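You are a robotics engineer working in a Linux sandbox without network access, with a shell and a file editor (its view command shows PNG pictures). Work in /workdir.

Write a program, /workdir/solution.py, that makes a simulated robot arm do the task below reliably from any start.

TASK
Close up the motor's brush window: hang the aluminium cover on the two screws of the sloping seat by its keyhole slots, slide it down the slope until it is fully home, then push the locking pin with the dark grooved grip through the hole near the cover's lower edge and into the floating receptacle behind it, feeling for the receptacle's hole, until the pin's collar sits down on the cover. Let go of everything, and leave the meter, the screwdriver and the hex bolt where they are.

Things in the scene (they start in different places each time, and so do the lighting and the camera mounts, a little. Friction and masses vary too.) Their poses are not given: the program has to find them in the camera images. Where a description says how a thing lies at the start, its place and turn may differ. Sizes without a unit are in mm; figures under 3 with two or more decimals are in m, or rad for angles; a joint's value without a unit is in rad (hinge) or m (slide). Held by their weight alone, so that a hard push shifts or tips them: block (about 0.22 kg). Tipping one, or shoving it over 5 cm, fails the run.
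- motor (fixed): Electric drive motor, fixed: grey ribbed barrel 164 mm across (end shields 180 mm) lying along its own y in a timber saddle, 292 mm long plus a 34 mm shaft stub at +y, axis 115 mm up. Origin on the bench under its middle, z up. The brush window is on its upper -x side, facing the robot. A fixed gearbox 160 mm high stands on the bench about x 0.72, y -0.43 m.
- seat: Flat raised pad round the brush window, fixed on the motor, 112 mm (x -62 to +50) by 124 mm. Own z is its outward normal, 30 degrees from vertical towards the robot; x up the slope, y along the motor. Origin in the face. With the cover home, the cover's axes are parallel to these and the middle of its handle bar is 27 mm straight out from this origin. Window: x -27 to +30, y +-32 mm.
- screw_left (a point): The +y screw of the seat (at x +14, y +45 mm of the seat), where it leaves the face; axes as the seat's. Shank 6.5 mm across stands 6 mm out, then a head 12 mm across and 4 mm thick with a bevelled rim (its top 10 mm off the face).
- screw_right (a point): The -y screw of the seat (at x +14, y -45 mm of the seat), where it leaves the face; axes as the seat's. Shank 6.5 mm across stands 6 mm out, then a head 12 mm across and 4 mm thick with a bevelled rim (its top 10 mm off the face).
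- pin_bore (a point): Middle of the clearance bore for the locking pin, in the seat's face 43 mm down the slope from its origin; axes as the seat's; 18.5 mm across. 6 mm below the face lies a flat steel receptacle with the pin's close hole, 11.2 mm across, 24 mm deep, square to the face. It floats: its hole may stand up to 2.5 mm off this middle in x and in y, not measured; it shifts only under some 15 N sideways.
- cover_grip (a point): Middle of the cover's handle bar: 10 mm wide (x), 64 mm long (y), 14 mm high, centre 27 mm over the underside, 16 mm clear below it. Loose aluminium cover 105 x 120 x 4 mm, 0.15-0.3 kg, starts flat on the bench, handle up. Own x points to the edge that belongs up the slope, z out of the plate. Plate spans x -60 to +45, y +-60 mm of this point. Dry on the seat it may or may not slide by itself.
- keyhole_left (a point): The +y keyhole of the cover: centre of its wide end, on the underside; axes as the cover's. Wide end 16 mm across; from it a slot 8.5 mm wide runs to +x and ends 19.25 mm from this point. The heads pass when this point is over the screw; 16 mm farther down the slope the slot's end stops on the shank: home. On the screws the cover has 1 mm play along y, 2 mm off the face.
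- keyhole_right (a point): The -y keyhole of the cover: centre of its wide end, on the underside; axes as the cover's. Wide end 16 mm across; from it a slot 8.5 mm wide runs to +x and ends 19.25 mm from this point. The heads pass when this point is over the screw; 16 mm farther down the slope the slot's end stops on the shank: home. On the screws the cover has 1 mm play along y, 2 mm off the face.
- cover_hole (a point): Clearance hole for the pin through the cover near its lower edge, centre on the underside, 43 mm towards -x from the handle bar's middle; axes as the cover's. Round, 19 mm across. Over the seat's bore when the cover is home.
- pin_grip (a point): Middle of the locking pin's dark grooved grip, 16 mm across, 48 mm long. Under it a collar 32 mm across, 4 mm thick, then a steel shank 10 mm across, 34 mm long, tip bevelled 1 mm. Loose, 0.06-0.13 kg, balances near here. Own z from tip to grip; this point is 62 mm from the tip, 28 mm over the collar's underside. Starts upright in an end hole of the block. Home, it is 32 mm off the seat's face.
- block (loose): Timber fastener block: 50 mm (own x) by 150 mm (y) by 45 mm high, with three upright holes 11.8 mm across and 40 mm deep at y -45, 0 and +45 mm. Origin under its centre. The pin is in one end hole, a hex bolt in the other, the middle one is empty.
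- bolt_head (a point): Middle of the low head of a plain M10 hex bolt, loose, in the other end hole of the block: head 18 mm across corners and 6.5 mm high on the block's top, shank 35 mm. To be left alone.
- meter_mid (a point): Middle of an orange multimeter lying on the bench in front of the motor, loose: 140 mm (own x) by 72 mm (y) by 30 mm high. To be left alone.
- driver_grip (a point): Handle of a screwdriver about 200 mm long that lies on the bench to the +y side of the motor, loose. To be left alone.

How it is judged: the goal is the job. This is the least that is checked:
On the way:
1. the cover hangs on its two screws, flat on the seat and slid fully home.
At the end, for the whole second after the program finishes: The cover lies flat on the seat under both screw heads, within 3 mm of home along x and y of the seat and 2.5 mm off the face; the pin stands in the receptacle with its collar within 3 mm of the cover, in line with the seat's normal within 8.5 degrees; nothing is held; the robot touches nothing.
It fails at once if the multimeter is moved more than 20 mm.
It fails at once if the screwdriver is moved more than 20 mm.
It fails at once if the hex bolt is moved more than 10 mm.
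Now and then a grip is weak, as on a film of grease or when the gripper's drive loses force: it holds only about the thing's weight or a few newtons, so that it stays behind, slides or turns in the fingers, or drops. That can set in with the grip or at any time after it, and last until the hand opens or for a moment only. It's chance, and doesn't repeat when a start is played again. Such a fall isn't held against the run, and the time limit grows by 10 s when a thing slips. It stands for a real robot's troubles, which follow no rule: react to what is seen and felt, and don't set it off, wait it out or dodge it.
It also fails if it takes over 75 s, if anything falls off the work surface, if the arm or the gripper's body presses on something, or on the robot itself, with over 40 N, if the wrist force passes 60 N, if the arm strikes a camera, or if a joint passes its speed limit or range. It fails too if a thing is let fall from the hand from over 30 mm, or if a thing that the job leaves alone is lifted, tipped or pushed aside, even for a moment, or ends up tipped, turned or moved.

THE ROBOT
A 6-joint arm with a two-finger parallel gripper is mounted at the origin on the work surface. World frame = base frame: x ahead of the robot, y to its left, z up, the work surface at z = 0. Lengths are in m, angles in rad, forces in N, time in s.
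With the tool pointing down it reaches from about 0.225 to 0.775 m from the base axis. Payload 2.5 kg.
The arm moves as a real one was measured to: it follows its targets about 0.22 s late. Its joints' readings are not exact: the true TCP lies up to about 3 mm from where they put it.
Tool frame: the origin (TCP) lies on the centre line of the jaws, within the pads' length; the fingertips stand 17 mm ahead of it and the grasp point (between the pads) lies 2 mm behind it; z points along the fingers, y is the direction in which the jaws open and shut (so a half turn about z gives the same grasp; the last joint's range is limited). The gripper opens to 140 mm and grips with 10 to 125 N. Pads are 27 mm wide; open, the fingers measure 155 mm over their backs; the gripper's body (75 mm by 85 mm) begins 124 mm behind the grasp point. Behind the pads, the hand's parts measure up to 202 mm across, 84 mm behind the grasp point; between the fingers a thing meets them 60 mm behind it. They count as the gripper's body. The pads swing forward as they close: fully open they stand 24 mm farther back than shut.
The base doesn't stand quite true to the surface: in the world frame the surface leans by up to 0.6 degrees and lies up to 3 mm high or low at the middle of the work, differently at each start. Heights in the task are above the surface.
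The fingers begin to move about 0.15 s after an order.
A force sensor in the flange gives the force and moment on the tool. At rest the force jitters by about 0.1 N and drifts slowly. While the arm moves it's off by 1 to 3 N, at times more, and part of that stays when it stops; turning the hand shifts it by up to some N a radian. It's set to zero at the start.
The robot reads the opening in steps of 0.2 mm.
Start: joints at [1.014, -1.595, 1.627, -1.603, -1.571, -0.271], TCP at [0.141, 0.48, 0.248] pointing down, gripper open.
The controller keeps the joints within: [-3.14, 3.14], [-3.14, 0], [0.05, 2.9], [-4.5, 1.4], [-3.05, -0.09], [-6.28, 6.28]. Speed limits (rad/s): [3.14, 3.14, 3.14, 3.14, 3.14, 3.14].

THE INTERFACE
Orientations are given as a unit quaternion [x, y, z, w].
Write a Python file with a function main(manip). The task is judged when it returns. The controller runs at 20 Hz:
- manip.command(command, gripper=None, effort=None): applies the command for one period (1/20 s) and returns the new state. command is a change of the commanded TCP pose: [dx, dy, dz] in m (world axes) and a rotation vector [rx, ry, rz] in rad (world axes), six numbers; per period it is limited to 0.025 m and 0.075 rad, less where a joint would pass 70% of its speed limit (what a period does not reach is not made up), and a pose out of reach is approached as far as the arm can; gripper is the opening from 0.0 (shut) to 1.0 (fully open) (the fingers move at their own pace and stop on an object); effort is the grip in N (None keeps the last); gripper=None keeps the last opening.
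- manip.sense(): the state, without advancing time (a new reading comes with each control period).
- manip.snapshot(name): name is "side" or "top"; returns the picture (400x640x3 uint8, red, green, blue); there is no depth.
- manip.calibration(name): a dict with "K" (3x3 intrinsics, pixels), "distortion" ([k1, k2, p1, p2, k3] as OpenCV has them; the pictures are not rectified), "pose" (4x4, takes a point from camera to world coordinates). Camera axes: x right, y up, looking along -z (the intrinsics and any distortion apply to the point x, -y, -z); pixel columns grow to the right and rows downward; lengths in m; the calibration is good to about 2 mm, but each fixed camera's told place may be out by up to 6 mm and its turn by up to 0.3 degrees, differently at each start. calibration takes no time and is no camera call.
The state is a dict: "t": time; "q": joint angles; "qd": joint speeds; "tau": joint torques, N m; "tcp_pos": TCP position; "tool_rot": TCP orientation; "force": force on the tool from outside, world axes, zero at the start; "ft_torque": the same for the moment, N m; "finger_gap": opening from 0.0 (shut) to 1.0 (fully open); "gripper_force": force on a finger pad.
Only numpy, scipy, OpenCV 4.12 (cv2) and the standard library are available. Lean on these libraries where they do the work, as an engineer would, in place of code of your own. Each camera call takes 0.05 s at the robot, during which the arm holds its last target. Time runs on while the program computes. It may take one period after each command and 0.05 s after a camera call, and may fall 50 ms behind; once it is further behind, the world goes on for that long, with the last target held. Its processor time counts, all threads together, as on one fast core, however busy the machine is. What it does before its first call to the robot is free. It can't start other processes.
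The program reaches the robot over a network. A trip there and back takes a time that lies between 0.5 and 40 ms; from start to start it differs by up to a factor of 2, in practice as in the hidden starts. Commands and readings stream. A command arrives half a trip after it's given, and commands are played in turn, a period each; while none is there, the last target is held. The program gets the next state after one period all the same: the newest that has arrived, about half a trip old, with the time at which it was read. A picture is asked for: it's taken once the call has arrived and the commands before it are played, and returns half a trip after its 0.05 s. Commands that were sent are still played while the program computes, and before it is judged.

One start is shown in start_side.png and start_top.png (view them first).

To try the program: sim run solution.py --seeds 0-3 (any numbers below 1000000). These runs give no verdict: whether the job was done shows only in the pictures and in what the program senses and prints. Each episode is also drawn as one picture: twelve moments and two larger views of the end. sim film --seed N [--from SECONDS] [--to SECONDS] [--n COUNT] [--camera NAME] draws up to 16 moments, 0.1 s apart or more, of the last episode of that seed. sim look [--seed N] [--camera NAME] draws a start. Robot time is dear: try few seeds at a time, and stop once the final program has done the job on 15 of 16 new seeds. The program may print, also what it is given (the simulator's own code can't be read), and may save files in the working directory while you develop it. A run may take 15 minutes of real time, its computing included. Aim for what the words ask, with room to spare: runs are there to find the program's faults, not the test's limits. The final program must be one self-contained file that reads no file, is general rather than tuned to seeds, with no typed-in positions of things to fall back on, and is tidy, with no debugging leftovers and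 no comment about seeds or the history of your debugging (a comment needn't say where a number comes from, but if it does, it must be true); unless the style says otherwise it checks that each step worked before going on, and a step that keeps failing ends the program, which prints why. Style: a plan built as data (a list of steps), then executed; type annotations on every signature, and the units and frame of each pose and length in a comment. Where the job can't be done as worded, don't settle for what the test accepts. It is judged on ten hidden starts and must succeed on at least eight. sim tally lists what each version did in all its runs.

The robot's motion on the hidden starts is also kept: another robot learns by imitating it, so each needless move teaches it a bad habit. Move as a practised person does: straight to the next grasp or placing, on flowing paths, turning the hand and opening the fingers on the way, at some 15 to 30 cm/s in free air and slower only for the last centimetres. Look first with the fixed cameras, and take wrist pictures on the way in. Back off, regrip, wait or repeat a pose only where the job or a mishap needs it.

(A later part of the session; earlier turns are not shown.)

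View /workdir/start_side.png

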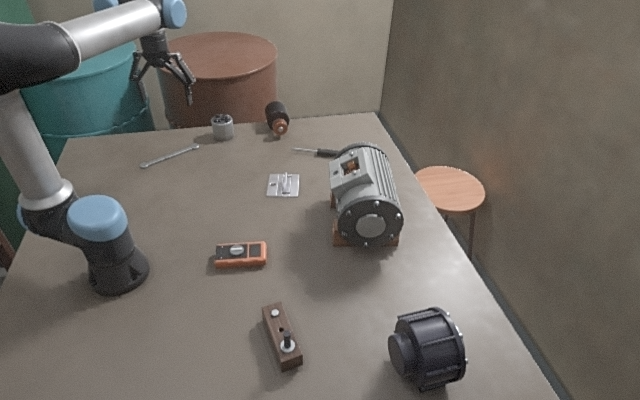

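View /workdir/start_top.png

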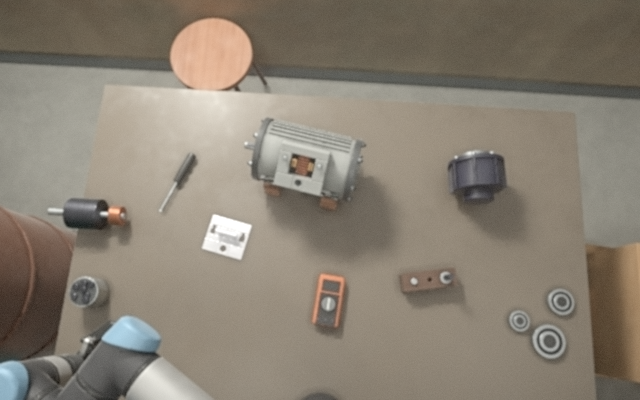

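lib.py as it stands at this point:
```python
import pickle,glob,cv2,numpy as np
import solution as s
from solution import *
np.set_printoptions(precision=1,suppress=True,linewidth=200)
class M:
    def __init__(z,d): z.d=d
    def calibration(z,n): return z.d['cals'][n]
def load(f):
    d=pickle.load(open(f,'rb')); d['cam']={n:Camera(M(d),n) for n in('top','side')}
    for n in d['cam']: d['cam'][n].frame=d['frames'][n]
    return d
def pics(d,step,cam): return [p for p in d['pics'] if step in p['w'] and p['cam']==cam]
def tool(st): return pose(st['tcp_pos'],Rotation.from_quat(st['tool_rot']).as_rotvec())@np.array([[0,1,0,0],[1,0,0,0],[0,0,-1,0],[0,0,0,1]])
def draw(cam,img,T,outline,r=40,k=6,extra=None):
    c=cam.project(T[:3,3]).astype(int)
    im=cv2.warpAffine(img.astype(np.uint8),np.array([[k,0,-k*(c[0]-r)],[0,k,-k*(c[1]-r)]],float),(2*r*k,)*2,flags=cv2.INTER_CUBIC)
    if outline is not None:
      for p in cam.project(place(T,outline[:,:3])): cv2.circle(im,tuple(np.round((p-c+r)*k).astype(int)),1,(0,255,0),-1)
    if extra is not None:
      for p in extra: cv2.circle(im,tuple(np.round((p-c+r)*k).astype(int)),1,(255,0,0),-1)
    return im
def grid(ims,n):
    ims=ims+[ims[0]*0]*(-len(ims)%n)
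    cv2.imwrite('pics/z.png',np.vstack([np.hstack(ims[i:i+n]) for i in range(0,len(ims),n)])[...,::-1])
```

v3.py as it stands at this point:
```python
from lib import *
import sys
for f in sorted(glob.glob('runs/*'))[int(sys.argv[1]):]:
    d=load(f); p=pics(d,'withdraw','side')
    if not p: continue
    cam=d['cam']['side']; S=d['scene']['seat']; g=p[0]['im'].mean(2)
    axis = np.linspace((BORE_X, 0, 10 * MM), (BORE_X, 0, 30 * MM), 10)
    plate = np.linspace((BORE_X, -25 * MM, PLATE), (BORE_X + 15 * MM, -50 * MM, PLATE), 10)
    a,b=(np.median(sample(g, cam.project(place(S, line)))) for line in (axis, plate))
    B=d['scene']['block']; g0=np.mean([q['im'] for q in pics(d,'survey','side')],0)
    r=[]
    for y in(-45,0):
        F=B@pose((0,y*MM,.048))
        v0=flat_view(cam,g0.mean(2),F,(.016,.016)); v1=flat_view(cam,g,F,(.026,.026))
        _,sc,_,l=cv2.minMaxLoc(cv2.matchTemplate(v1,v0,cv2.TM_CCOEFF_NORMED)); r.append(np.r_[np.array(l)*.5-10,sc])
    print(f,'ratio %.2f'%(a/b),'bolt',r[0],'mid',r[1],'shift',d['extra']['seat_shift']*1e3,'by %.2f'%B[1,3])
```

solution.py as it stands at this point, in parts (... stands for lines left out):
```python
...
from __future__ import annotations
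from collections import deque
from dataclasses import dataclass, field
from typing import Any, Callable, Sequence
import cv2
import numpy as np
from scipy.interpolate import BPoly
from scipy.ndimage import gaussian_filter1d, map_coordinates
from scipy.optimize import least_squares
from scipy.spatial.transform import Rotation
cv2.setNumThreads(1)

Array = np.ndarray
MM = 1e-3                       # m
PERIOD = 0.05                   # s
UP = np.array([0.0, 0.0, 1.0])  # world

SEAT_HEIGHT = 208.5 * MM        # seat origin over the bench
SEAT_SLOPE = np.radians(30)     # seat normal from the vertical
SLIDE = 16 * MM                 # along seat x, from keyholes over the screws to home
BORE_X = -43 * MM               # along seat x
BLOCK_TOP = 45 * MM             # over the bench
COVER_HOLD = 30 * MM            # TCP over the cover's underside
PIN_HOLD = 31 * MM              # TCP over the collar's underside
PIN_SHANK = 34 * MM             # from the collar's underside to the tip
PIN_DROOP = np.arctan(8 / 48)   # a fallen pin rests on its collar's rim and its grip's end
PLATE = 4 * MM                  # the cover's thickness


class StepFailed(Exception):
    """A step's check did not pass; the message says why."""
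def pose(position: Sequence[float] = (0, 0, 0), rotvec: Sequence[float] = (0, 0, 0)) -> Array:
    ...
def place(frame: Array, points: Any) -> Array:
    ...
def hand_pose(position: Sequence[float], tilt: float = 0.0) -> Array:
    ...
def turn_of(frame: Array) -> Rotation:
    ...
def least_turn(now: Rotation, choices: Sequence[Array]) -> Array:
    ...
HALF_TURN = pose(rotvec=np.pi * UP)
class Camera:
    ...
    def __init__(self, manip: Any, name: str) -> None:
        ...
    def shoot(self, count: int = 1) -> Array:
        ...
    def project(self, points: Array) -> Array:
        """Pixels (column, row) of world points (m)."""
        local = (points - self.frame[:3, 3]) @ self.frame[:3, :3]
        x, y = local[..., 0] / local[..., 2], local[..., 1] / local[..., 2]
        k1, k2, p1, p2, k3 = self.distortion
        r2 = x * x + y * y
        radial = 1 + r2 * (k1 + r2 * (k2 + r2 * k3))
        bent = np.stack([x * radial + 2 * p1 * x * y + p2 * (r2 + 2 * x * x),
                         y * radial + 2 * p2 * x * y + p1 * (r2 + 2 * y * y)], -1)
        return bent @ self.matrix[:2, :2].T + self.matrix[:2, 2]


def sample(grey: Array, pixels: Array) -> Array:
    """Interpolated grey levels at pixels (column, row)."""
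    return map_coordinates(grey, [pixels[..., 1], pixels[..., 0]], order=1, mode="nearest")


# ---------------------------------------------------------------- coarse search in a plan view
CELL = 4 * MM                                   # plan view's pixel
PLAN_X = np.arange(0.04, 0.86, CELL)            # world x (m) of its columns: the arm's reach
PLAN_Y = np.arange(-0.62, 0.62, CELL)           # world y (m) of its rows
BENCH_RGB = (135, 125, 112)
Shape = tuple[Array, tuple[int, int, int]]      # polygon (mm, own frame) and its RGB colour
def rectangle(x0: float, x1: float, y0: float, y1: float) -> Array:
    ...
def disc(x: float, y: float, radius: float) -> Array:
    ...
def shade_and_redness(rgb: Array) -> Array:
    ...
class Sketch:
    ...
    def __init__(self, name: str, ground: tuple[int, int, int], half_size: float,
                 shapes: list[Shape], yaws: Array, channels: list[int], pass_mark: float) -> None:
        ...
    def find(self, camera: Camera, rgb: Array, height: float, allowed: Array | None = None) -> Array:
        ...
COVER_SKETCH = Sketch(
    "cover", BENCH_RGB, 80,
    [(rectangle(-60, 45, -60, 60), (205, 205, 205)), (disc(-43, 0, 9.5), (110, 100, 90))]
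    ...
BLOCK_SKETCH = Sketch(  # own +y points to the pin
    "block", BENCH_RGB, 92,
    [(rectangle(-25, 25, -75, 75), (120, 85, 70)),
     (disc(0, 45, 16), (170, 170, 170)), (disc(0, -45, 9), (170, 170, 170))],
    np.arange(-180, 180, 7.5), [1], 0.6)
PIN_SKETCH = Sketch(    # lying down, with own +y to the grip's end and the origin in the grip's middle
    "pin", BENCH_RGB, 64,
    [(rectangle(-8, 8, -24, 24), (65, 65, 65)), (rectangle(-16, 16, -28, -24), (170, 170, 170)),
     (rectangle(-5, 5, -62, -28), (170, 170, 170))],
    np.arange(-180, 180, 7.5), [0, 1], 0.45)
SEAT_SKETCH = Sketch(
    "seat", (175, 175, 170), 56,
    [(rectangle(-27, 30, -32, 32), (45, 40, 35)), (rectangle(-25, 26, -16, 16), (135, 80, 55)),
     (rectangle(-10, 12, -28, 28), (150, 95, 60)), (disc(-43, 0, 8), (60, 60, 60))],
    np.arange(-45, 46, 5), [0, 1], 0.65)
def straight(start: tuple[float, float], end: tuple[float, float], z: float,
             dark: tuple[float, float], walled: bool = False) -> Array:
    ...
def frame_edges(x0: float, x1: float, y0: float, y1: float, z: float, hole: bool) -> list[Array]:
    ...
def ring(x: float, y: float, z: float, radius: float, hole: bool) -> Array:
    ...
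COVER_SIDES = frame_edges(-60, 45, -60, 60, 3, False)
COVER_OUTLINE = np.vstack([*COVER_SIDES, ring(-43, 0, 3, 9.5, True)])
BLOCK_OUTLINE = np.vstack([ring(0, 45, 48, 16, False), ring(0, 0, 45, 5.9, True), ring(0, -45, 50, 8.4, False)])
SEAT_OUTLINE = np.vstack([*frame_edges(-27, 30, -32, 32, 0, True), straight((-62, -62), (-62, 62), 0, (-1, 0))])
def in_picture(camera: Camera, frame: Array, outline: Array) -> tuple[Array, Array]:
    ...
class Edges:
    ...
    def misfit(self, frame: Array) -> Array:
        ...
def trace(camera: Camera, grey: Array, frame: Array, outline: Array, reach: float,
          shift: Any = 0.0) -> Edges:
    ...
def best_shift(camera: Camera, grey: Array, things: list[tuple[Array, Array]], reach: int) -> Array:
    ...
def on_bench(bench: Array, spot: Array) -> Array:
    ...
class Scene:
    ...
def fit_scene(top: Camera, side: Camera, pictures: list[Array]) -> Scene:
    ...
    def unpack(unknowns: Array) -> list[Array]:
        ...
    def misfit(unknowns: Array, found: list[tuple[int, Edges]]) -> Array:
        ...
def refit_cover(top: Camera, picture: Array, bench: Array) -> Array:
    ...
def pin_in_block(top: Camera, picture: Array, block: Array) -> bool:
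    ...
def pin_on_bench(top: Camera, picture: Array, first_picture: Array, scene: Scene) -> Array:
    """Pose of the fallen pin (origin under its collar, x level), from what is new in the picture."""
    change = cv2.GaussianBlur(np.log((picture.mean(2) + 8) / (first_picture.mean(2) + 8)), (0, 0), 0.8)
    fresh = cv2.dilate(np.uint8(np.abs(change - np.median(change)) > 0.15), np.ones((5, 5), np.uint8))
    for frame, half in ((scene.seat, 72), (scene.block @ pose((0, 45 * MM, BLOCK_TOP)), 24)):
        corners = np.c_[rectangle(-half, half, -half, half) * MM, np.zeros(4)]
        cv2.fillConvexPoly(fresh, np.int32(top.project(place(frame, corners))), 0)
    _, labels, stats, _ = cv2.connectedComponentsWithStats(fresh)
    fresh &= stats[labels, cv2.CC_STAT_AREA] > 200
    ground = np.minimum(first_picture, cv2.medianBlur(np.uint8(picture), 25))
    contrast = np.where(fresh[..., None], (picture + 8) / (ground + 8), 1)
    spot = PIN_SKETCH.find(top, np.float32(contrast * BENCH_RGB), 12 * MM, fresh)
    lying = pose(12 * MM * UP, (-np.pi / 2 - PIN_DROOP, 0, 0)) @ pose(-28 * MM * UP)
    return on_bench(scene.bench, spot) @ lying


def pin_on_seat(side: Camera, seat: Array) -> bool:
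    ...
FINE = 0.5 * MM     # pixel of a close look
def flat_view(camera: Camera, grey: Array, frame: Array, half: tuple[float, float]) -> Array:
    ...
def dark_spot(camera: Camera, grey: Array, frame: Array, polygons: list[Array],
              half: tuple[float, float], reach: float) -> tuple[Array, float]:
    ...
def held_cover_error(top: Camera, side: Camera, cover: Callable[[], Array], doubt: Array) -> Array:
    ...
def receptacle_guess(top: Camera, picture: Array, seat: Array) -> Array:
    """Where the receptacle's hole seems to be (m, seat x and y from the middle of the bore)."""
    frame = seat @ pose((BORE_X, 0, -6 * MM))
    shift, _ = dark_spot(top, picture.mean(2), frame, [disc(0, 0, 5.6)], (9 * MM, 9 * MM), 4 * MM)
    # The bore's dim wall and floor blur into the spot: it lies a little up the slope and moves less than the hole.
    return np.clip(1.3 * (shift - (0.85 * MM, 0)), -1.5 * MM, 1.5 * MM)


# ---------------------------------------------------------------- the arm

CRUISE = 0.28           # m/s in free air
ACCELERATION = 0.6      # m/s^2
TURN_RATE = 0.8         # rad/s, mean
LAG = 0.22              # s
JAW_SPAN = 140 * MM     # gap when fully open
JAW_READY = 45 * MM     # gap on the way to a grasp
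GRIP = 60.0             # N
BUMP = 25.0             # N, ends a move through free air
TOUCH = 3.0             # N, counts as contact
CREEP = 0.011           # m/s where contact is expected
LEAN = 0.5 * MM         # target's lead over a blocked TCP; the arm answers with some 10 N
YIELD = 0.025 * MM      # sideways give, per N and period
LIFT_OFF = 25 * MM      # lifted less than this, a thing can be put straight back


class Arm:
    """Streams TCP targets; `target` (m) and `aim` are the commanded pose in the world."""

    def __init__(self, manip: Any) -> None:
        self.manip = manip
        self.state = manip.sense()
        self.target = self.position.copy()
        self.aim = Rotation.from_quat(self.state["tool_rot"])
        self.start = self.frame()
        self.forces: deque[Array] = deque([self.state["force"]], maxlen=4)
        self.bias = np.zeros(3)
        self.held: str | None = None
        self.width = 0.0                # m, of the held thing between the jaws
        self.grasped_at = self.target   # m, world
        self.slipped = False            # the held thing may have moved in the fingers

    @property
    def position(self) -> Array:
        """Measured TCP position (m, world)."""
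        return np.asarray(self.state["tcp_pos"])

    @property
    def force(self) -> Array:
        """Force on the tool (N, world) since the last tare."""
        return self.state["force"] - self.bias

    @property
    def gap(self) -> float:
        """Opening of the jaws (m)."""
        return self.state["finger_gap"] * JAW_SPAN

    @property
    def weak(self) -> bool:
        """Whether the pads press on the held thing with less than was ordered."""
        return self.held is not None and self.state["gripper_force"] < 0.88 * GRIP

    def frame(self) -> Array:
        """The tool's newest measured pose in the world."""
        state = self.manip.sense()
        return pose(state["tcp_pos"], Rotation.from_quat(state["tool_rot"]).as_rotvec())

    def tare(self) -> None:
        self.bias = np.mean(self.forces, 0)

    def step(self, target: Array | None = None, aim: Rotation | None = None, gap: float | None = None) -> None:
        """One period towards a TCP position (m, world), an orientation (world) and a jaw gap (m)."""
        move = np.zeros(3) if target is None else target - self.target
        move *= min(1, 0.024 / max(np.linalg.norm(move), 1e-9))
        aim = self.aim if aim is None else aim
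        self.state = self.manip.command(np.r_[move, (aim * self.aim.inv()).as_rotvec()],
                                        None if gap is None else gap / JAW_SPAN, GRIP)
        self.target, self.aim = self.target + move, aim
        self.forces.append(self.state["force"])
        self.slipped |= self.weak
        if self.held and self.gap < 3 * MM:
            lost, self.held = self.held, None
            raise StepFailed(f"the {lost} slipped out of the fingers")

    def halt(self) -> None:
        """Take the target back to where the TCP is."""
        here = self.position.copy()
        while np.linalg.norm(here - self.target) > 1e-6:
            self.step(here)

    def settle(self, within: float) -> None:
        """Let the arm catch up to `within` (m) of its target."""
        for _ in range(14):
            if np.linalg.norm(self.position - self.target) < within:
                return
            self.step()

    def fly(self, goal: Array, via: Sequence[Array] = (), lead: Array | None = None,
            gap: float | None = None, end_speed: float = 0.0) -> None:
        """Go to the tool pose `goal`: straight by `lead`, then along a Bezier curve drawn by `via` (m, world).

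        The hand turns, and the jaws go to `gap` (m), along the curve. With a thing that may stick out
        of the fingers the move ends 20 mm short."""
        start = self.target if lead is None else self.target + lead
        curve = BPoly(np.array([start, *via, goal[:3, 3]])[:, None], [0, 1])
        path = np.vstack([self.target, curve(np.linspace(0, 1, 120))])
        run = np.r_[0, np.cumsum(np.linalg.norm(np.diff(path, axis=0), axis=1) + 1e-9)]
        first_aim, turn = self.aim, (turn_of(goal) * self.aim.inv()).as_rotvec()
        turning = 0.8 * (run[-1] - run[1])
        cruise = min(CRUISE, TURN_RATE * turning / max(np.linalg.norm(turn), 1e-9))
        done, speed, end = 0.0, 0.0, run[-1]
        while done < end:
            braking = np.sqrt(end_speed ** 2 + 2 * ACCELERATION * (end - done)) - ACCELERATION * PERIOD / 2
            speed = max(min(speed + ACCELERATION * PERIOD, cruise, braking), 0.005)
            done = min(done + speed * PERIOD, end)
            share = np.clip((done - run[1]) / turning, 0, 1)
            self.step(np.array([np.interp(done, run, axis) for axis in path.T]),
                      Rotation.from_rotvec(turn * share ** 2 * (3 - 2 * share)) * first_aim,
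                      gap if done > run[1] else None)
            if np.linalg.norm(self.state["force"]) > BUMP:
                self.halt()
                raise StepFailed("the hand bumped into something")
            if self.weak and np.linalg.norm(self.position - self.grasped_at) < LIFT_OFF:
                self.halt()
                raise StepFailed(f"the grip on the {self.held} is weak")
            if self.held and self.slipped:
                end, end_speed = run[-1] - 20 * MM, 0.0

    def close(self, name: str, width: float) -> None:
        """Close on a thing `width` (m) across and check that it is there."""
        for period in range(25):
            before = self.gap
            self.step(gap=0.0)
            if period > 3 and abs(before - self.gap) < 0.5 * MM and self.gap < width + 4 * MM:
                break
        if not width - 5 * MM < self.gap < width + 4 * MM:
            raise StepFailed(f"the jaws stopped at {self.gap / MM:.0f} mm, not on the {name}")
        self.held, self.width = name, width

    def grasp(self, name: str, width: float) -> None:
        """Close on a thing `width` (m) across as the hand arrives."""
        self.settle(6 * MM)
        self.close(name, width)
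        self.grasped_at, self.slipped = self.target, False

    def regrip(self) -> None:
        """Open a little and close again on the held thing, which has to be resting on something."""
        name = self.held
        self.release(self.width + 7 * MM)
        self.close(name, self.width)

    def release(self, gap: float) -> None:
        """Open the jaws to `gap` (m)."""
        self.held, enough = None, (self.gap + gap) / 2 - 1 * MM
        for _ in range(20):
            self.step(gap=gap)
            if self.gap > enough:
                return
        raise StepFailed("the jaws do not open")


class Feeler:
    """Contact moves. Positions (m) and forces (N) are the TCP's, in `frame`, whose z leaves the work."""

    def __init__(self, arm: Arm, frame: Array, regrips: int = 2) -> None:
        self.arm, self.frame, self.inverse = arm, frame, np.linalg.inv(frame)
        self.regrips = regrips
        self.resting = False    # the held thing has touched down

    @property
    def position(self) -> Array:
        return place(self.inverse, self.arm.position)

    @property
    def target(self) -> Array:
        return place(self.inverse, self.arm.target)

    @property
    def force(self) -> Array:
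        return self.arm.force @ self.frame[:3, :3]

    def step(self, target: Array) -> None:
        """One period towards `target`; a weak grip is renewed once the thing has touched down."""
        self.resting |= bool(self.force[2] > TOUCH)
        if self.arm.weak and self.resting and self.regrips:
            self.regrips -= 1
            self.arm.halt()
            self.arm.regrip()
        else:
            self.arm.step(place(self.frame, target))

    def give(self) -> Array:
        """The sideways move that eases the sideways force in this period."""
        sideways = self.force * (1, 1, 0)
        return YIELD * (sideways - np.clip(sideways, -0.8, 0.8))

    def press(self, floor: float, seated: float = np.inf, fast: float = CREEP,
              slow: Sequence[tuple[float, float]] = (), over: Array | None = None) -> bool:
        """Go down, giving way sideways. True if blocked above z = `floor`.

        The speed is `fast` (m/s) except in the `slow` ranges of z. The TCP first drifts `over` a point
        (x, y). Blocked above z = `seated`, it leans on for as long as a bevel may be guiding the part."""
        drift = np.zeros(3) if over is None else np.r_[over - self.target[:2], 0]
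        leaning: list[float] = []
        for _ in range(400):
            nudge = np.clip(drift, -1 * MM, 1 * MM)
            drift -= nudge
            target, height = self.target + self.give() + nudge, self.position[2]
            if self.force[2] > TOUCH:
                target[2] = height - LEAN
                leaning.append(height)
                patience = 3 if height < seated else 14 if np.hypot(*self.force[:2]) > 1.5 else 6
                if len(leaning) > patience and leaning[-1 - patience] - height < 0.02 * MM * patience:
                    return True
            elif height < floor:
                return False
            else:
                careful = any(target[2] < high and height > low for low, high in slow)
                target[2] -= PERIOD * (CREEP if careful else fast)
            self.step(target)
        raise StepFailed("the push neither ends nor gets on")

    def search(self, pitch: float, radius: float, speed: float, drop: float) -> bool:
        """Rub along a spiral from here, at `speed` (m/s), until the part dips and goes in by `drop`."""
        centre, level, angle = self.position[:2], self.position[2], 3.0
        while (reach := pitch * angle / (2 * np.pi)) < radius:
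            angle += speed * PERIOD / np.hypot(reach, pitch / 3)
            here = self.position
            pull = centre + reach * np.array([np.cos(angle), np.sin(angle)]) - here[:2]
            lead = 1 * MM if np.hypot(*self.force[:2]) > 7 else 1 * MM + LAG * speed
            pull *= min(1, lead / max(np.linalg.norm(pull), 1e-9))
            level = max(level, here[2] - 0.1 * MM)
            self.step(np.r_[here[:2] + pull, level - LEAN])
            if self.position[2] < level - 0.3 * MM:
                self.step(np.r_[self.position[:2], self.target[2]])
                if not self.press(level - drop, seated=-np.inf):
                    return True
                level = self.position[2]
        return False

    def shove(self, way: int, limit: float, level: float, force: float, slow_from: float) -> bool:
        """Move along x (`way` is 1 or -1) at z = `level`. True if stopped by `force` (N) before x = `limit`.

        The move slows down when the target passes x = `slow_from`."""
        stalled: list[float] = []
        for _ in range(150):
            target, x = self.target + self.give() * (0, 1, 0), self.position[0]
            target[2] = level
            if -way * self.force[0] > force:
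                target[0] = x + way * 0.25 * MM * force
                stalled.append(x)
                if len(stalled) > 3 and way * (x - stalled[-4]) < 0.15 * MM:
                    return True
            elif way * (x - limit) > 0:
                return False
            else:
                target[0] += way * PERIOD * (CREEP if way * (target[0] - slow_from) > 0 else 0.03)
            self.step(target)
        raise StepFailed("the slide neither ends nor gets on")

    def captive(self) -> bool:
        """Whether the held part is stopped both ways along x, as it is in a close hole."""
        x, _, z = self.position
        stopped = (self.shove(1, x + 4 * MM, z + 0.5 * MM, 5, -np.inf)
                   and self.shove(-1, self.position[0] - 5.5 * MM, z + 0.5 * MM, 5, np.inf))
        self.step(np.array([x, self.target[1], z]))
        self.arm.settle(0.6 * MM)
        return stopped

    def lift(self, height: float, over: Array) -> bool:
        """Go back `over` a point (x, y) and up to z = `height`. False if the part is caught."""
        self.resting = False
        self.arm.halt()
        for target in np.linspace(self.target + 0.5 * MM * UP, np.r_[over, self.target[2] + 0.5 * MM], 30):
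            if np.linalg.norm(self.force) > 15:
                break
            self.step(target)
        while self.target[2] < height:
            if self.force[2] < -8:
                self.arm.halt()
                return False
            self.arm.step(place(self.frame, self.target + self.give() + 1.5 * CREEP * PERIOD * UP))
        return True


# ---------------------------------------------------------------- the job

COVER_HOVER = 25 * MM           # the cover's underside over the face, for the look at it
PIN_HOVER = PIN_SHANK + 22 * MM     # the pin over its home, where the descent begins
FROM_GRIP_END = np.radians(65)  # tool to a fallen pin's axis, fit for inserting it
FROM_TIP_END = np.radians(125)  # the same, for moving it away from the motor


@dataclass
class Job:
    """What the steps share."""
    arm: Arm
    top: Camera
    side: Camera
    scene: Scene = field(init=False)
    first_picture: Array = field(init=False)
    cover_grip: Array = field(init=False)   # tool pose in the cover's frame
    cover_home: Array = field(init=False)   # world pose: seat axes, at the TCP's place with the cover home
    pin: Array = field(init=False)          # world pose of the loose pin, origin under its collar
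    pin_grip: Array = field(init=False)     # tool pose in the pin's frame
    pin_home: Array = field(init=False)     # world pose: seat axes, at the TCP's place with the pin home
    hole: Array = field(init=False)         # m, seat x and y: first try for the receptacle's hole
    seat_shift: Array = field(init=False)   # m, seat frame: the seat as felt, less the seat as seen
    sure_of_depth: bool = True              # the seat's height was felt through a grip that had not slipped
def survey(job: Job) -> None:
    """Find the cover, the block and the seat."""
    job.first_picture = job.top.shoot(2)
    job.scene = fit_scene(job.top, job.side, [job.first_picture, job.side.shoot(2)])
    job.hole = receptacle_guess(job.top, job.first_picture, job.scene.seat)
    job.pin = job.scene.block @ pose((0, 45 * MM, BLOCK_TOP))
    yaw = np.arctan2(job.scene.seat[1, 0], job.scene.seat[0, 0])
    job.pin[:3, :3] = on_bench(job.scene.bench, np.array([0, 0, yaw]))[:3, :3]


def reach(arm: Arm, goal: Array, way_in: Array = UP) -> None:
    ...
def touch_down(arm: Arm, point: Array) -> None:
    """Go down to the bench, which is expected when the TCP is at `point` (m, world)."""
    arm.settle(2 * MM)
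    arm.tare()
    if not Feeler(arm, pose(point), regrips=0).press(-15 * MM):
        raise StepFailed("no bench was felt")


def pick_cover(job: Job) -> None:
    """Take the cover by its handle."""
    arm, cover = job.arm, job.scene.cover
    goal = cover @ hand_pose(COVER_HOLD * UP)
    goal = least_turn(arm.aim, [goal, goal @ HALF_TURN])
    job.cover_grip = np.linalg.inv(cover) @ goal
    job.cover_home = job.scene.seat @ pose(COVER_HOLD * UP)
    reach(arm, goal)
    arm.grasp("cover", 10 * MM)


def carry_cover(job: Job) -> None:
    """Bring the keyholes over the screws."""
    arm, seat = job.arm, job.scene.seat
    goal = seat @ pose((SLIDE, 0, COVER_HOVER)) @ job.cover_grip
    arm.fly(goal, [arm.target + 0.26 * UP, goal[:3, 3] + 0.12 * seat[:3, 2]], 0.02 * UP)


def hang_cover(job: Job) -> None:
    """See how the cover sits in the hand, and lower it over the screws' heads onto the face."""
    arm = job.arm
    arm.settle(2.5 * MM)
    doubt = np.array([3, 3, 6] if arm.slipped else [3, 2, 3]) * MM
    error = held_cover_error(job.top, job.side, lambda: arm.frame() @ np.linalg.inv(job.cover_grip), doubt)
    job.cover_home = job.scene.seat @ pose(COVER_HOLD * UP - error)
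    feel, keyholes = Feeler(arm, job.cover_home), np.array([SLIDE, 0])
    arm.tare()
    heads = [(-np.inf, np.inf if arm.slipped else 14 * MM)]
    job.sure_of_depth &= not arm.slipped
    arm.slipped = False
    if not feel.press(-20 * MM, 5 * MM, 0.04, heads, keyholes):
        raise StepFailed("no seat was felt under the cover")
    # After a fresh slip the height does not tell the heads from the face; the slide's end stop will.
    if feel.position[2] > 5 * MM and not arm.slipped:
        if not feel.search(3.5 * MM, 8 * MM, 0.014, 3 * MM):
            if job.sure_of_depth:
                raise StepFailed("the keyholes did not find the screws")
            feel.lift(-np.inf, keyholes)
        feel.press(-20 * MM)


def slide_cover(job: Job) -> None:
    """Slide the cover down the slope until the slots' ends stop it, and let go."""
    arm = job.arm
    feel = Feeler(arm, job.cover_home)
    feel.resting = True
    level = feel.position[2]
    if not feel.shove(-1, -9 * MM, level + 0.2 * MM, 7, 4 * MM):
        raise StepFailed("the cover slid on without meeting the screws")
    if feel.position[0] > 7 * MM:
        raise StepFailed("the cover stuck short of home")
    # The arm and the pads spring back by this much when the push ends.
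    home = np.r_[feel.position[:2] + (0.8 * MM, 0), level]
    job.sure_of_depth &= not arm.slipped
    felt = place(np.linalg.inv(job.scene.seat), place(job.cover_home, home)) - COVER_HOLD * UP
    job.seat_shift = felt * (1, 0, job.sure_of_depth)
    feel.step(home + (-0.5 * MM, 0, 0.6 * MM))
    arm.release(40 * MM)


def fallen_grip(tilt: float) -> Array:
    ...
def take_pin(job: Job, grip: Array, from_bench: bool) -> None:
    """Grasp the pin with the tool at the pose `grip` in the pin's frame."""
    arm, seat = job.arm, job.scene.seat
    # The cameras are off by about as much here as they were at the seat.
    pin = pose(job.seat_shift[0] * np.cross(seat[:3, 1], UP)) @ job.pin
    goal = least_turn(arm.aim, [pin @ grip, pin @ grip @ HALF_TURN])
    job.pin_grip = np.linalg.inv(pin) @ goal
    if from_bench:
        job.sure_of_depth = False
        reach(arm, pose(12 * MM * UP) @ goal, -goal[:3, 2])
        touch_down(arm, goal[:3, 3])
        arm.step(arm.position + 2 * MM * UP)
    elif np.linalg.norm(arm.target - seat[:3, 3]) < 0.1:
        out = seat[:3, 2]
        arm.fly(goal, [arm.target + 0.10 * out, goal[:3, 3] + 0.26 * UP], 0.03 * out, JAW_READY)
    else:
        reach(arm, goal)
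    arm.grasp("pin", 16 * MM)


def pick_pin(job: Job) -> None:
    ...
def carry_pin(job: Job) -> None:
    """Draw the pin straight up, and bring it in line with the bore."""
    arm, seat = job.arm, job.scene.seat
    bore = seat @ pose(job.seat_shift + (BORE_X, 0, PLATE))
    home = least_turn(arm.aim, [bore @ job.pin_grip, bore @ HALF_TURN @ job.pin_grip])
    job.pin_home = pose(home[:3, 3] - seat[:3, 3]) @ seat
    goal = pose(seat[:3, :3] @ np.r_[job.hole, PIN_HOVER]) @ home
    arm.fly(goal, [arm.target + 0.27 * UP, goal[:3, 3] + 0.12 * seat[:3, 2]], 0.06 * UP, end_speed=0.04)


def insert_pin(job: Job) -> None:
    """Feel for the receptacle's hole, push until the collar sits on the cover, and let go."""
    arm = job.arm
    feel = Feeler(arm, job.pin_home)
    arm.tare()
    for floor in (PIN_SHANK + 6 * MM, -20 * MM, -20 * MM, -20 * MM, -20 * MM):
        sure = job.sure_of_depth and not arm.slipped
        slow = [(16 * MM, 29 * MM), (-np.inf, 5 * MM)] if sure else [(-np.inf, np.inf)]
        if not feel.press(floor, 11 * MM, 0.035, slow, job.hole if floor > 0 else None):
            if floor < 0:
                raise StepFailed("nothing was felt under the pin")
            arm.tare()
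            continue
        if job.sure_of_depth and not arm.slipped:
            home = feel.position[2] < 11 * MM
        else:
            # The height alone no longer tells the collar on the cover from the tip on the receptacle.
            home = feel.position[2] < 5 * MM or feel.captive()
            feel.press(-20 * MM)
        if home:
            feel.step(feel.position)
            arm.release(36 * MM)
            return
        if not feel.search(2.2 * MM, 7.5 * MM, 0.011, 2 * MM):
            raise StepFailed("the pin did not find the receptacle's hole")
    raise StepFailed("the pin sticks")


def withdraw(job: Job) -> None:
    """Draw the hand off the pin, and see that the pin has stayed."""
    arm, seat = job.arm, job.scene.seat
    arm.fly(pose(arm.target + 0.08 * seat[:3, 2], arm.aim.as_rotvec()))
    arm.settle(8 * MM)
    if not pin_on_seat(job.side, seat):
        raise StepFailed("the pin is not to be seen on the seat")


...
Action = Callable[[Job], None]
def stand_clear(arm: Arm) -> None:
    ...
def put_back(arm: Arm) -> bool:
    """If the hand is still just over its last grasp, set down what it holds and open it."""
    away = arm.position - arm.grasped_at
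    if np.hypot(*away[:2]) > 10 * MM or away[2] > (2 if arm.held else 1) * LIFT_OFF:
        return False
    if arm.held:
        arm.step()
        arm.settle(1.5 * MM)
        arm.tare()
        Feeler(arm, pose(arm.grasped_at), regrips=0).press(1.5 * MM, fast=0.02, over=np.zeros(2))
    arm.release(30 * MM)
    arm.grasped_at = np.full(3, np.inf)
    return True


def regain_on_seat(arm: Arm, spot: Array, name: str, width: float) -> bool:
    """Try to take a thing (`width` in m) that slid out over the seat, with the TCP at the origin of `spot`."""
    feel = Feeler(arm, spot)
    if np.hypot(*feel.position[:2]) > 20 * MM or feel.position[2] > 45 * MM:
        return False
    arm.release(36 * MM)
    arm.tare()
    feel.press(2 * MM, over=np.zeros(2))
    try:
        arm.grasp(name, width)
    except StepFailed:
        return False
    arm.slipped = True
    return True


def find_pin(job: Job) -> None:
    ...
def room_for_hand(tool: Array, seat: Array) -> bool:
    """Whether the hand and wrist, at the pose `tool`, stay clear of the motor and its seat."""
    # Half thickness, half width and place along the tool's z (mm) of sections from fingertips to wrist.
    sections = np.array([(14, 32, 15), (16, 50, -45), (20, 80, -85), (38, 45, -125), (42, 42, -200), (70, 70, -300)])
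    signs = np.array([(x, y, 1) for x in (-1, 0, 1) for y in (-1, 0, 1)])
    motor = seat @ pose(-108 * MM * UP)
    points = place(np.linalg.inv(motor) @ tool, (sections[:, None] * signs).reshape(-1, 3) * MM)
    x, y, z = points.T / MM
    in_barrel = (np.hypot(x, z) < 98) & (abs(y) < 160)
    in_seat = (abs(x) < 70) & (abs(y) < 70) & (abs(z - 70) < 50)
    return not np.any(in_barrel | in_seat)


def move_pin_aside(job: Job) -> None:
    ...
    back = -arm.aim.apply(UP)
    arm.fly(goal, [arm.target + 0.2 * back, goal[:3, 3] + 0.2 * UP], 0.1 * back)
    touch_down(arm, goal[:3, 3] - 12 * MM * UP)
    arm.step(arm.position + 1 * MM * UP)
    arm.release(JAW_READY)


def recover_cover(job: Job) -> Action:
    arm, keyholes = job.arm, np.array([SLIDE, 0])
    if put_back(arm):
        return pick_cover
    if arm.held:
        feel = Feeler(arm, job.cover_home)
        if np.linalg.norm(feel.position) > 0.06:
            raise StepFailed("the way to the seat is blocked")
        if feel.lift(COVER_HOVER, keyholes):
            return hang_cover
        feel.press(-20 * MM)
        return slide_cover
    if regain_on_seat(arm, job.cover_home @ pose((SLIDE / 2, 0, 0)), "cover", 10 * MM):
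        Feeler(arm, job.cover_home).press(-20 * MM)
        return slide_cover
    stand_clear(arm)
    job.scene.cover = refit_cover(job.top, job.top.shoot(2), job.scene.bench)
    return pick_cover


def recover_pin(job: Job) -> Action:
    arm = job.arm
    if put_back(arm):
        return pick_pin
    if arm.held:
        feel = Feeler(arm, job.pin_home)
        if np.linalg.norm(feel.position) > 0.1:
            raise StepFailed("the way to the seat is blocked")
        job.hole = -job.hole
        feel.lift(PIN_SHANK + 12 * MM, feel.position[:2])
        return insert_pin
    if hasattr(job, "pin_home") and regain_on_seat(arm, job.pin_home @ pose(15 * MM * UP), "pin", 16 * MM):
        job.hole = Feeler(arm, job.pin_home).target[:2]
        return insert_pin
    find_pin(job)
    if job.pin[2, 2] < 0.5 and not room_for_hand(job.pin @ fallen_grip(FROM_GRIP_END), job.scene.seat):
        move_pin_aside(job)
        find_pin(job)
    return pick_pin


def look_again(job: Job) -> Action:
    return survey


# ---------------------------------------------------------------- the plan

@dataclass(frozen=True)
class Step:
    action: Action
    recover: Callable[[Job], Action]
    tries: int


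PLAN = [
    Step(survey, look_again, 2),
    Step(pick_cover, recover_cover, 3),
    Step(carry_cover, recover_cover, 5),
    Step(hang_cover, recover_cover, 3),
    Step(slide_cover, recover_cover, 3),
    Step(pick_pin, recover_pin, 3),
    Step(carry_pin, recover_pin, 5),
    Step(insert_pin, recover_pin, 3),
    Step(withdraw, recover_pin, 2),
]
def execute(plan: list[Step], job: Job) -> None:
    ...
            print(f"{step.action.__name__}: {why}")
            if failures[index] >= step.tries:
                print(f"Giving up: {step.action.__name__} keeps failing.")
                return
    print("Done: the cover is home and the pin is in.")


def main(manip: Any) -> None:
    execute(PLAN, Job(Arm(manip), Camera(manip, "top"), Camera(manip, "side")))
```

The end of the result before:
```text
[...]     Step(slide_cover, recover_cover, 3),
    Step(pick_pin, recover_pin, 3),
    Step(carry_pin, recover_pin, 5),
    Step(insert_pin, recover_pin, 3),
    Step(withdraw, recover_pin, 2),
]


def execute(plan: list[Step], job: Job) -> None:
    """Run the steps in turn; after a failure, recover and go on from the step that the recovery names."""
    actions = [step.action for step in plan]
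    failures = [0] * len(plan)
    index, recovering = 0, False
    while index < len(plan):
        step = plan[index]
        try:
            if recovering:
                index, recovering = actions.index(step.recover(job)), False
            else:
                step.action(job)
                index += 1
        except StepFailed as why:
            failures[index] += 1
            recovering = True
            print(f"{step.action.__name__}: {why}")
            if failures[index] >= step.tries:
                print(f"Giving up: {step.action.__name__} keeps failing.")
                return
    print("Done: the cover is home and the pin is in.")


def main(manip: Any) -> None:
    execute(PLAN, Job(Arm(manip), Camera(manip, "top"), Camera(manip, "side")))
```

```bash
cd /workdir; python3 - <<'E'
s=open('solution.py').read()
def rep(a,b):
    global s
    assert s.count(a)==1,(s.count(a),a); s=s.replace(a,b)
a=s.index("        local = (points - self.frame"); b=s.index("def sample(")
s=s[:a]+'''        local = (points - self.frame[:3, 3]) @ self.frame[:3, :3]
        pixels, _ = cv2.projectPoints(local.reshape(-1, 3), np.zeros(3), np.zeros(3), self.matrix, self.distortion)
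        return pixels.reshape(*points.shape[:-1], 2)


'''+s[b:]
rep('''    for frame, half in ((scene.seat, 72), (scene.block @ pose((0, 45 * MM, BLOCK_TOP)), 24)):
        corners = np.c_[rectangle(-half, half, -half, half) * MM, np.zeros(4)]
''','''    for frame, half_x, half_y in ((scene.seat, 72, 72), (scene.block @ pose(BLOCK_TOP * UP), 33, 83)):
        corners = np.c_[rectangle(-half_x, half_x, -half_y, half_y) * MM, np.zeros(4)]
''')
rep('''                careful = any(target[2] < high and height > low for low, high in slow)
''','''                careful = any(target[2] < high and height > low for low, high in slow)
                careful |= self.arm.slipped and not self.arm.weak   # firm again, and sticking out by who knows what
''')
rep("firm again, and sticking out by who knows what","firmly held, but it may stick out")
rep("np.inf if arm.slipped else 14 * MM)]","np.inf if arm.slipped and not arm.weak else 14 * MM)]")
rep('''    try:
        arm.grasp(name, width)''','''    try:
        arm.close(name, width)''')
rep("pin_home: Array = field(init=False)     #","pin_home: Array | None = None           #")
rep('''    if hasattr(job, "pin_home") and regain_on_seat(arm, job.pin_home @ pose(15 * MM * UP), "pin", 16 * MM):''','''    if job.pin_home is not None and regain_on_seat(arm, job.pin_home @ pose(15 * MM * UP), "pin", PIN_GRIP):''')
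s=s.replace('"pin", 16 * MM','"pin", PIN_GRIP').replace('"cover", 10 * MM','"cover", HANDLE')
rep("PIN_SHANK = 34","HANDLE = 10 * MM                # width of the cover's handle bar\nPIN_GRIP = 16 * MM              # diameter of the pin's grip\nPIN_SHANK = 34")
rep('''SEAT_HEIGHT = 208.5 * MM        # seat origin over the bench
SEAT_SLOPE = np.radians(30)     # seat normal from the vertical
''','''SEAT_SLOPE = np.radians(30)     # seat normal from the vertical
SEAT_RADIUS = 108 * MM          # seat origin from the motor's axis
SEAT_HEIGHT = 115 * MM + SEAT_RADIUS * np.cos(SEAT_SLOPE)   # seat origin over the bench
''')
rep("pose(-108 * MM * UP)","pose(-SEAT_RADIUS * UP)")
a=s.index("def insert_pin"); b=s.index("def withdraw")
s=s[:a]+'''def pin_is_home(job: Job, feel: Feeler) -> bool:
    """Whether what blocks the pin is the cover under its collar, not the receptacle 24 mm earlier."""
    if job.sure_of_depth and not job.arm.slipped:
        return bool(feel.position[2] < 11 * MM)
    if feel.position[2] < 5 * MM:
        return True
    captive = feel.captive()
    return feel.press(FLOOR) and captive


def insert_pin(job: Job) -> None:
    """Feel for the receptacle's hole, push until the collar sits on the cover, and let go."""
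    arm = job.arm
    feel = Feeler(arm, job.pin_home)

    def push(floor: float, over: Array | None = None) -> bool:
        """Down to z = `floor` (m), slowly where the tip meets the receptacle and the collar the cover."""
        sure = job.sure_of_depth and not arm.slipped
        slow = [(16 * MM, 29 * MM), (-np.inf, 5 * MM)] if sure else [(-np.inf, 42 * MM)]
        return feel.press(floor, 11 * MM, 0.035, slow, over)

    arm.tare()
    if not push(PIN_SHANK + 6 * MM, job.hole):
        arm.tare()      # the first was taken while the arm braked
    for _ in range(4):
        if not push(FLOOR):
            raise StepFailed("nothing was felt under the pin")
        if pin_is_home(job, feel):
            feel.step(feel.position)
            arm.release(36 * MM)
            return
        if not feel.search(pitch=2.2 * MM, radius=7.5 * MM, speed=0.011, drop=2 * MM):
            raise StepFailed("the pin did not find the receptacle's hole")
    raise StepFailed("the pin sticks")


'''+s[b:]
s=s.replace("press(-20 * MM","press(FLOOR")
rep("feel.search(3.5 * MM, 8 * MM, 0.014, 3 * MM)","feel.search(pitch=3.5 * MM, radius=8 * MM, speed=0.014, drop=3 * MM)")
rep("feel.shove(-1, -9 * MM, level + 0.2 * MM, 7, 4 * MM)","feel.shove(way=-1, limit=-9 * MM, level=level + 0.2 * MM, force=7, slow_from=4 * MM)")
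rep('''COVER_HOVER = 25 * MM           # the cover's underside over the face, for the look at it
PIN_HOVER = PIN_SHANK + 22 * MM     # the pin over its home, where the descent begins
FROM_GRIP_END = np.radians(65)  # tool to a fallen pin's axis, fit for inserting it
FROM_TIP_END = np.radians(125)  # the same, for moving it away from the motor
''','''COVER_HOVER = 25 * MM               # along seat z: the cover over its home, for the look at it
PIN_HOVER = PIN_SHANK + 22 * MM     # along seat z: the pin over its home, where the descent begins
FLOOR = -20 * MM                    # along seat z: this far past its home a part has missed
FROM_GRIP_END = np.radians(65)      # tool to a fallen pin's axis, fit for inserting it
FROM_TIP_END = np.radians(125)      # the same, for moving it away from the motor
''')
rep("# the seat's height was felt through a grip that had not slipped","# no mishap has left the pin's height over the seat in doubt")
rep('''    yaw = np.arctan2(job.scene.seat[1, 0]''','''    # The pin is round: turned like the motor, it needs no twist on the way to the seat.
    yaw = np.arctan2(job.scene.seat[1, 0]''')
rep('''def recover_cover(job: Job) -> Action:
''','''def recover_cover(job: Job) -> Action:
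    """Grasp again, hang again, or fetch the cover from where it fell."""
''')
rep('''def recover_pin(job: Job) -> Action:
''','''def recover_pin(job: Job) -> Action:
    """Grasp again, feel again from another spot, or fetch the pin from where it fell."""
''')
rep('''def look_again(job: Job) -> Action:
''','''def look_again(job: Job) -> Action:
    """Take new pictures."""
''')
rep('''class Step:
''','''class Step:
    """An action that checks its own result, what to do if it fails, and how often it may."""
''')
rep("while (reach := pitch","while (out := pitch"); rep("np.hypot(reach, pitch / 3)","np.hypot(out, pitch / 3)"); rep("centre + reach * np","centre + out * np")
rep('''    def tare(self) -> None:
''','''    def tare(self) -> None:
        """Count the present force reading as zero."""
''')
rep('''def main(manip: Any) -> None:
''','''def main(manip: Any) -> None:
    """Do the job."""
''')
rep('''        arm.step()
        arm.settle(1.5 * MM)''','''        arm.step()      # the arm is still rising
        arm.settle(1.5 * MM)''')
rep("self.grasped_at = self.target   # m, world","self.grasped_at = NOWHERE       # m, world: the TCP at the last grasp")
rep("arm.grasped_at = np.full(3, np.inf)","arm.grasped_at = NOWHERE")
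rep("LIFT_OFF = 25","NOWHERE = np.full(3, np.inf)\nLIFT_OFF = 25")
s=s.replace("NOWHERE = np.full(3, np.inf)\nLIFT_OFF = 25 * MM      # lifted less than this, a thing can be put straight back\n","LIFT_OFF = 25 * MM      # lifted less than this, a thing can be put straight back\nNOWHERE = np.full(3, np.inf)\n")
open('solution.py','w').write(s)
E
awk 'length>120{print FILENAME": "FNR}' solution.py; cat > v6.py <<'E'
from lib import *
import time
d=load(sorted(glob.glob('runs/*'))[-1]); ims=[np.mean([p['im'] for p in pics(d,'survey',n)],0,np.float32) for n in('top','side')]
t=time.process_time(); sc=fit_scene(d['cam']['top'],d['cam']['side'],ims); print(time.process_time()-t,(sc.seat-d['scene']['seat'])[:3,3]*1e3)
# path clearance with a lagging dummy arm
class Fake:
    def __init__(z,T): z.p=T[:3,3].copy(); z.c=z.p.copy(); z.R=turn_of(T); z.q=[z.p.copy()]*2; z.tr=[]; z.Rs=[z.R]*4
    def sense(z): return dict(tcp_pos=z.p.copy(),tool_rot=z.R.as_quat(),force=np.zeros(3),finger_gap=.1,gripper_force=60)
    def command(z,c,g,e):
        z.c=z.c+c[:3]; z.R=Rotation.from_rotvec(c[3:])*z.R; z.q.append(z.c); z.Rs.append(z.R); z.p+=.35*(z.q[-3]-z.p); z.tr.append(pose(z.p,z.Rs[-5].as_rotvec())); return z.sense()
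def clear(seat,P):
    x,y,zz=place(np.linalg.inv(seat@pose(-.108*UP)),P).T
    b=np.hypot(np.maximum(np.hypot(x,zz)-.092,0),np.maximum(abs(y)-.155,0))
    s=np.linalg.norm(np.maximum(np.c_[abs(x+.006)-.056,abs(y)-.062,abs(zz-.06)-.048],0),axis=1)
    return b.min(),s.min()
res=[]
for sx in(.6,.7):
 for sy in(-.09,.04):
  for yaw in(-.27,.27):
   for cx in(.36,.52):
    for cy in(-.33,-.2,.2,.35):
     seat=pose((sx,sy,SEAT_HEIGHT),yaw*UP)@pose(rotvec=(0,-SEAT_SLOPE,0)); cov=pose((cx,cy,0),-2*yaw*UP)
     g=hand_pose(COVER_HOLD*UP); f=Fake(cov@g); j=Job(Arm(f),None,None); j.scene=Scene(np.eye(4),cov,cov,seat); j.cover_grip=g; carry_cover(j); j.arm.settle(.001)
     c=np.array([clear(seat,place(T@np.linalg.inv(g),COVER_OUTLINE[:,:3]*(1,1,0))) for T in f.tr])
     g=hand_pose(PIN_HOLD*UP); f=Fake(pose((cx,cy,.045),yaw*UP)@g); j.arm=Arm(f); j.pin_grip=g; j.seat_shift=np.zeros(3); j.hole=np.zeros(2); carry_pin(j); j.arm.settle(.001)
     p=np.array([clear(seat,place(T,[(0,0,.065),(0,0,.03)])) for T in f.tr])
     res.append([sx*100,sy*100,yaw*100,cx*100,cy*100,c[0,0]*1e3,*c.min(0)*1e3,*p.min(0)*1e3])
res=np.array(res); print(res[np.argsort(res[:,6])][:12]); print(res.min(0))
E
python3 v6.py; python3 v3.py 6
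```

```text
0.8604965869999999 [-0.  0.  0.]
[[ 60.   -9.  -27.   52.  -20.   26.9   0.    0.    9.5  26.9]
 [ 60.   -9.  -27.   52.  -33.   53.2   0.   25.6  49.5  26.8]
 [ 60.   -9.   27.   52.  -20.   53.2   0.    0.   49.5  26.8]
 [ 60.    4.  -27.   52.  -20.   53.2   0.   25.6  49.5  26.8]
 [ 60.    4.   27.   52.   20.   29.7   0.    3.7   9.8  26.7]
 [ 60.    4.  -27.   52.   20.   61.8   6.6   7.5  49.6  26.9]
 [ 60.   -9.   27.   52.   20.   84.3   8.   25.8  49.4  26.7]
 [ 60.    4.   27.   52.   35.  100.8  17.2  25.9  49.5  26.8]
 [ 70.   -9.  -27.   52.  -20.   79.2  29.6  25.7  49.4  26.7]
 [ 60.   -9.   27.   52.  -33.   88.1  30.   25.8  49.6  26.9]
 [ 60.    4.   27.   52.  -20.   88.1  30.   25.8  49.6  26.9]
 [ 60.    4.  -27.   52.  -33.  154.7  41.3  25.7  49.3  26.7]]
[ 60.   -9.  -27.   36.  -33.   26.9   0.    0.    9.5  26.6]
runs/223825_06850829.pkl ratio 0.65 bolt [ 6. 10.  0.] mid [10.   3.   0.1] shift [ 2.5  0.  -0.7] by 0.27
runs/224060_06611307.pkl ratio 0.56 bolt [0. 0. 1.] mid [0. 0. 1.] shift [ 3.3 -0.  -0. ] by -0.31
runs/224173_06371250.pkl ratio 0.61 bolt [0. 0. 1.] mid [ 0.5 -1.   1. ] shift [ 2.4 -0.  -1.3] by -0.22
runs/224481_06660749.pkl ratio 0.43 bolt [0. 0. 1.] mid [7.  2.  0.7] shift [ 2.9  0.  -0. ] by 0.27
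runs/224506_06341268.pkl ratio 0.35 bolt [0. 0. 1.] mid [ 0.  -0.5  0.9] shift [ 5.6 -0.   0. ] by -0.28
runs/224608_06361309.pkl ratio 0.63 bolt [0. 0. 1.] mid [0. 0. 1.] shift [2.9 0.  0. ] by -0.33
runs/224687_06350758.pkl ratio 0.63 bolt [10.  10.   0.4] mid [-3.5 -3.   0.5] shift [ 5.6  0.  -2.5] by 0.29
```

```bash
cd /workdir; python3 - <<'E'
s=open('solution.py').read()
def rep(a,b):
    global s
    assert s.count(a)==1,(s.count(a),a); s=s.replace(a,b)
rep('''def pick_cover(job''','''def arc_to_seat(arm: Arm, seat: Array, goal: Array) -> list[Array]:
    """Control points (m, world) of a path that rises in front of the motor and comes down the seat's normal."""
    towards_motor = np.cross(seat[:3, 1], UP)
    ahead = (arm.target - seat[:3, 3]) @ towards_motor
    return [arm.target + 0.28 * UP - np.clip(ahead + 0.24, 0, 0.15) * towards_motor,
            goal[:3, 3] + 0.13 * seat[:3, 2]]


def pick_cover(job''')
rep("[arm.target + 0.26 * UP, goal[:3, 3] + 0.12 * seat[:3, 2]]","arc_to_seat(arm, seat, goal)")
rep("[arm.target + 0.27 * UP, goal[:3, 3] + 0.12 * seat[:3, 2]]","arc_to_seat(arm, seat, goal)")
open('solution.py','w').write(s)
E
python3 v6.py
```

```text
0.7548707239999999 [-0.  0.  0.]
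[[ 60.   -9.  -27.   52.  -20.   26.9   0.   21.1  13.5  27. ]
 [ 60.    4.   27.   52.   20.   29.7   0.   25.7  20.5  26.7]
 [ 60.   -9.  -27.   52.  -33.   53.2  22.6  25.8  49.4  26.7]
 [ 60.    4.  -27.   52.  -20.   53.2  22.6  25.8  49.4  26.7]
 [ 60.   -9.   27.   52.  -20.   53.2  27.1  25.8  49.6  26.9]
 [ 60.    4.  -27.   52.   20.   61.8  37.2  25.9  49.4  26.7]
 [ 60.   -9.   27.   36.   35.  287.8  41.6  25.6  49.5  26.8]
 [ 60.    4.   27.   36.  -33.  271.7  41.6  25.6  49.4  26.7]
 [ 70.   -9.  -27.   36.  -20.  216.7  41.6  25.6  49.6  26.8]
 [ 60.    4.  -27.   36.   35.  235.8  41.6  25.6  49.6  26.9]
 [ 70.   -9.   27.   52.  -20.  125.9  41.7  25.6  49.4  26.7]
 [ 60.    4.  -27.   36.  -33.  236.9  41.7  25.7  49.4  26.7]]
[ 60.   -9.  -27.   36.  -33.   26.9   0.   21.1  13.5  26.6]
```

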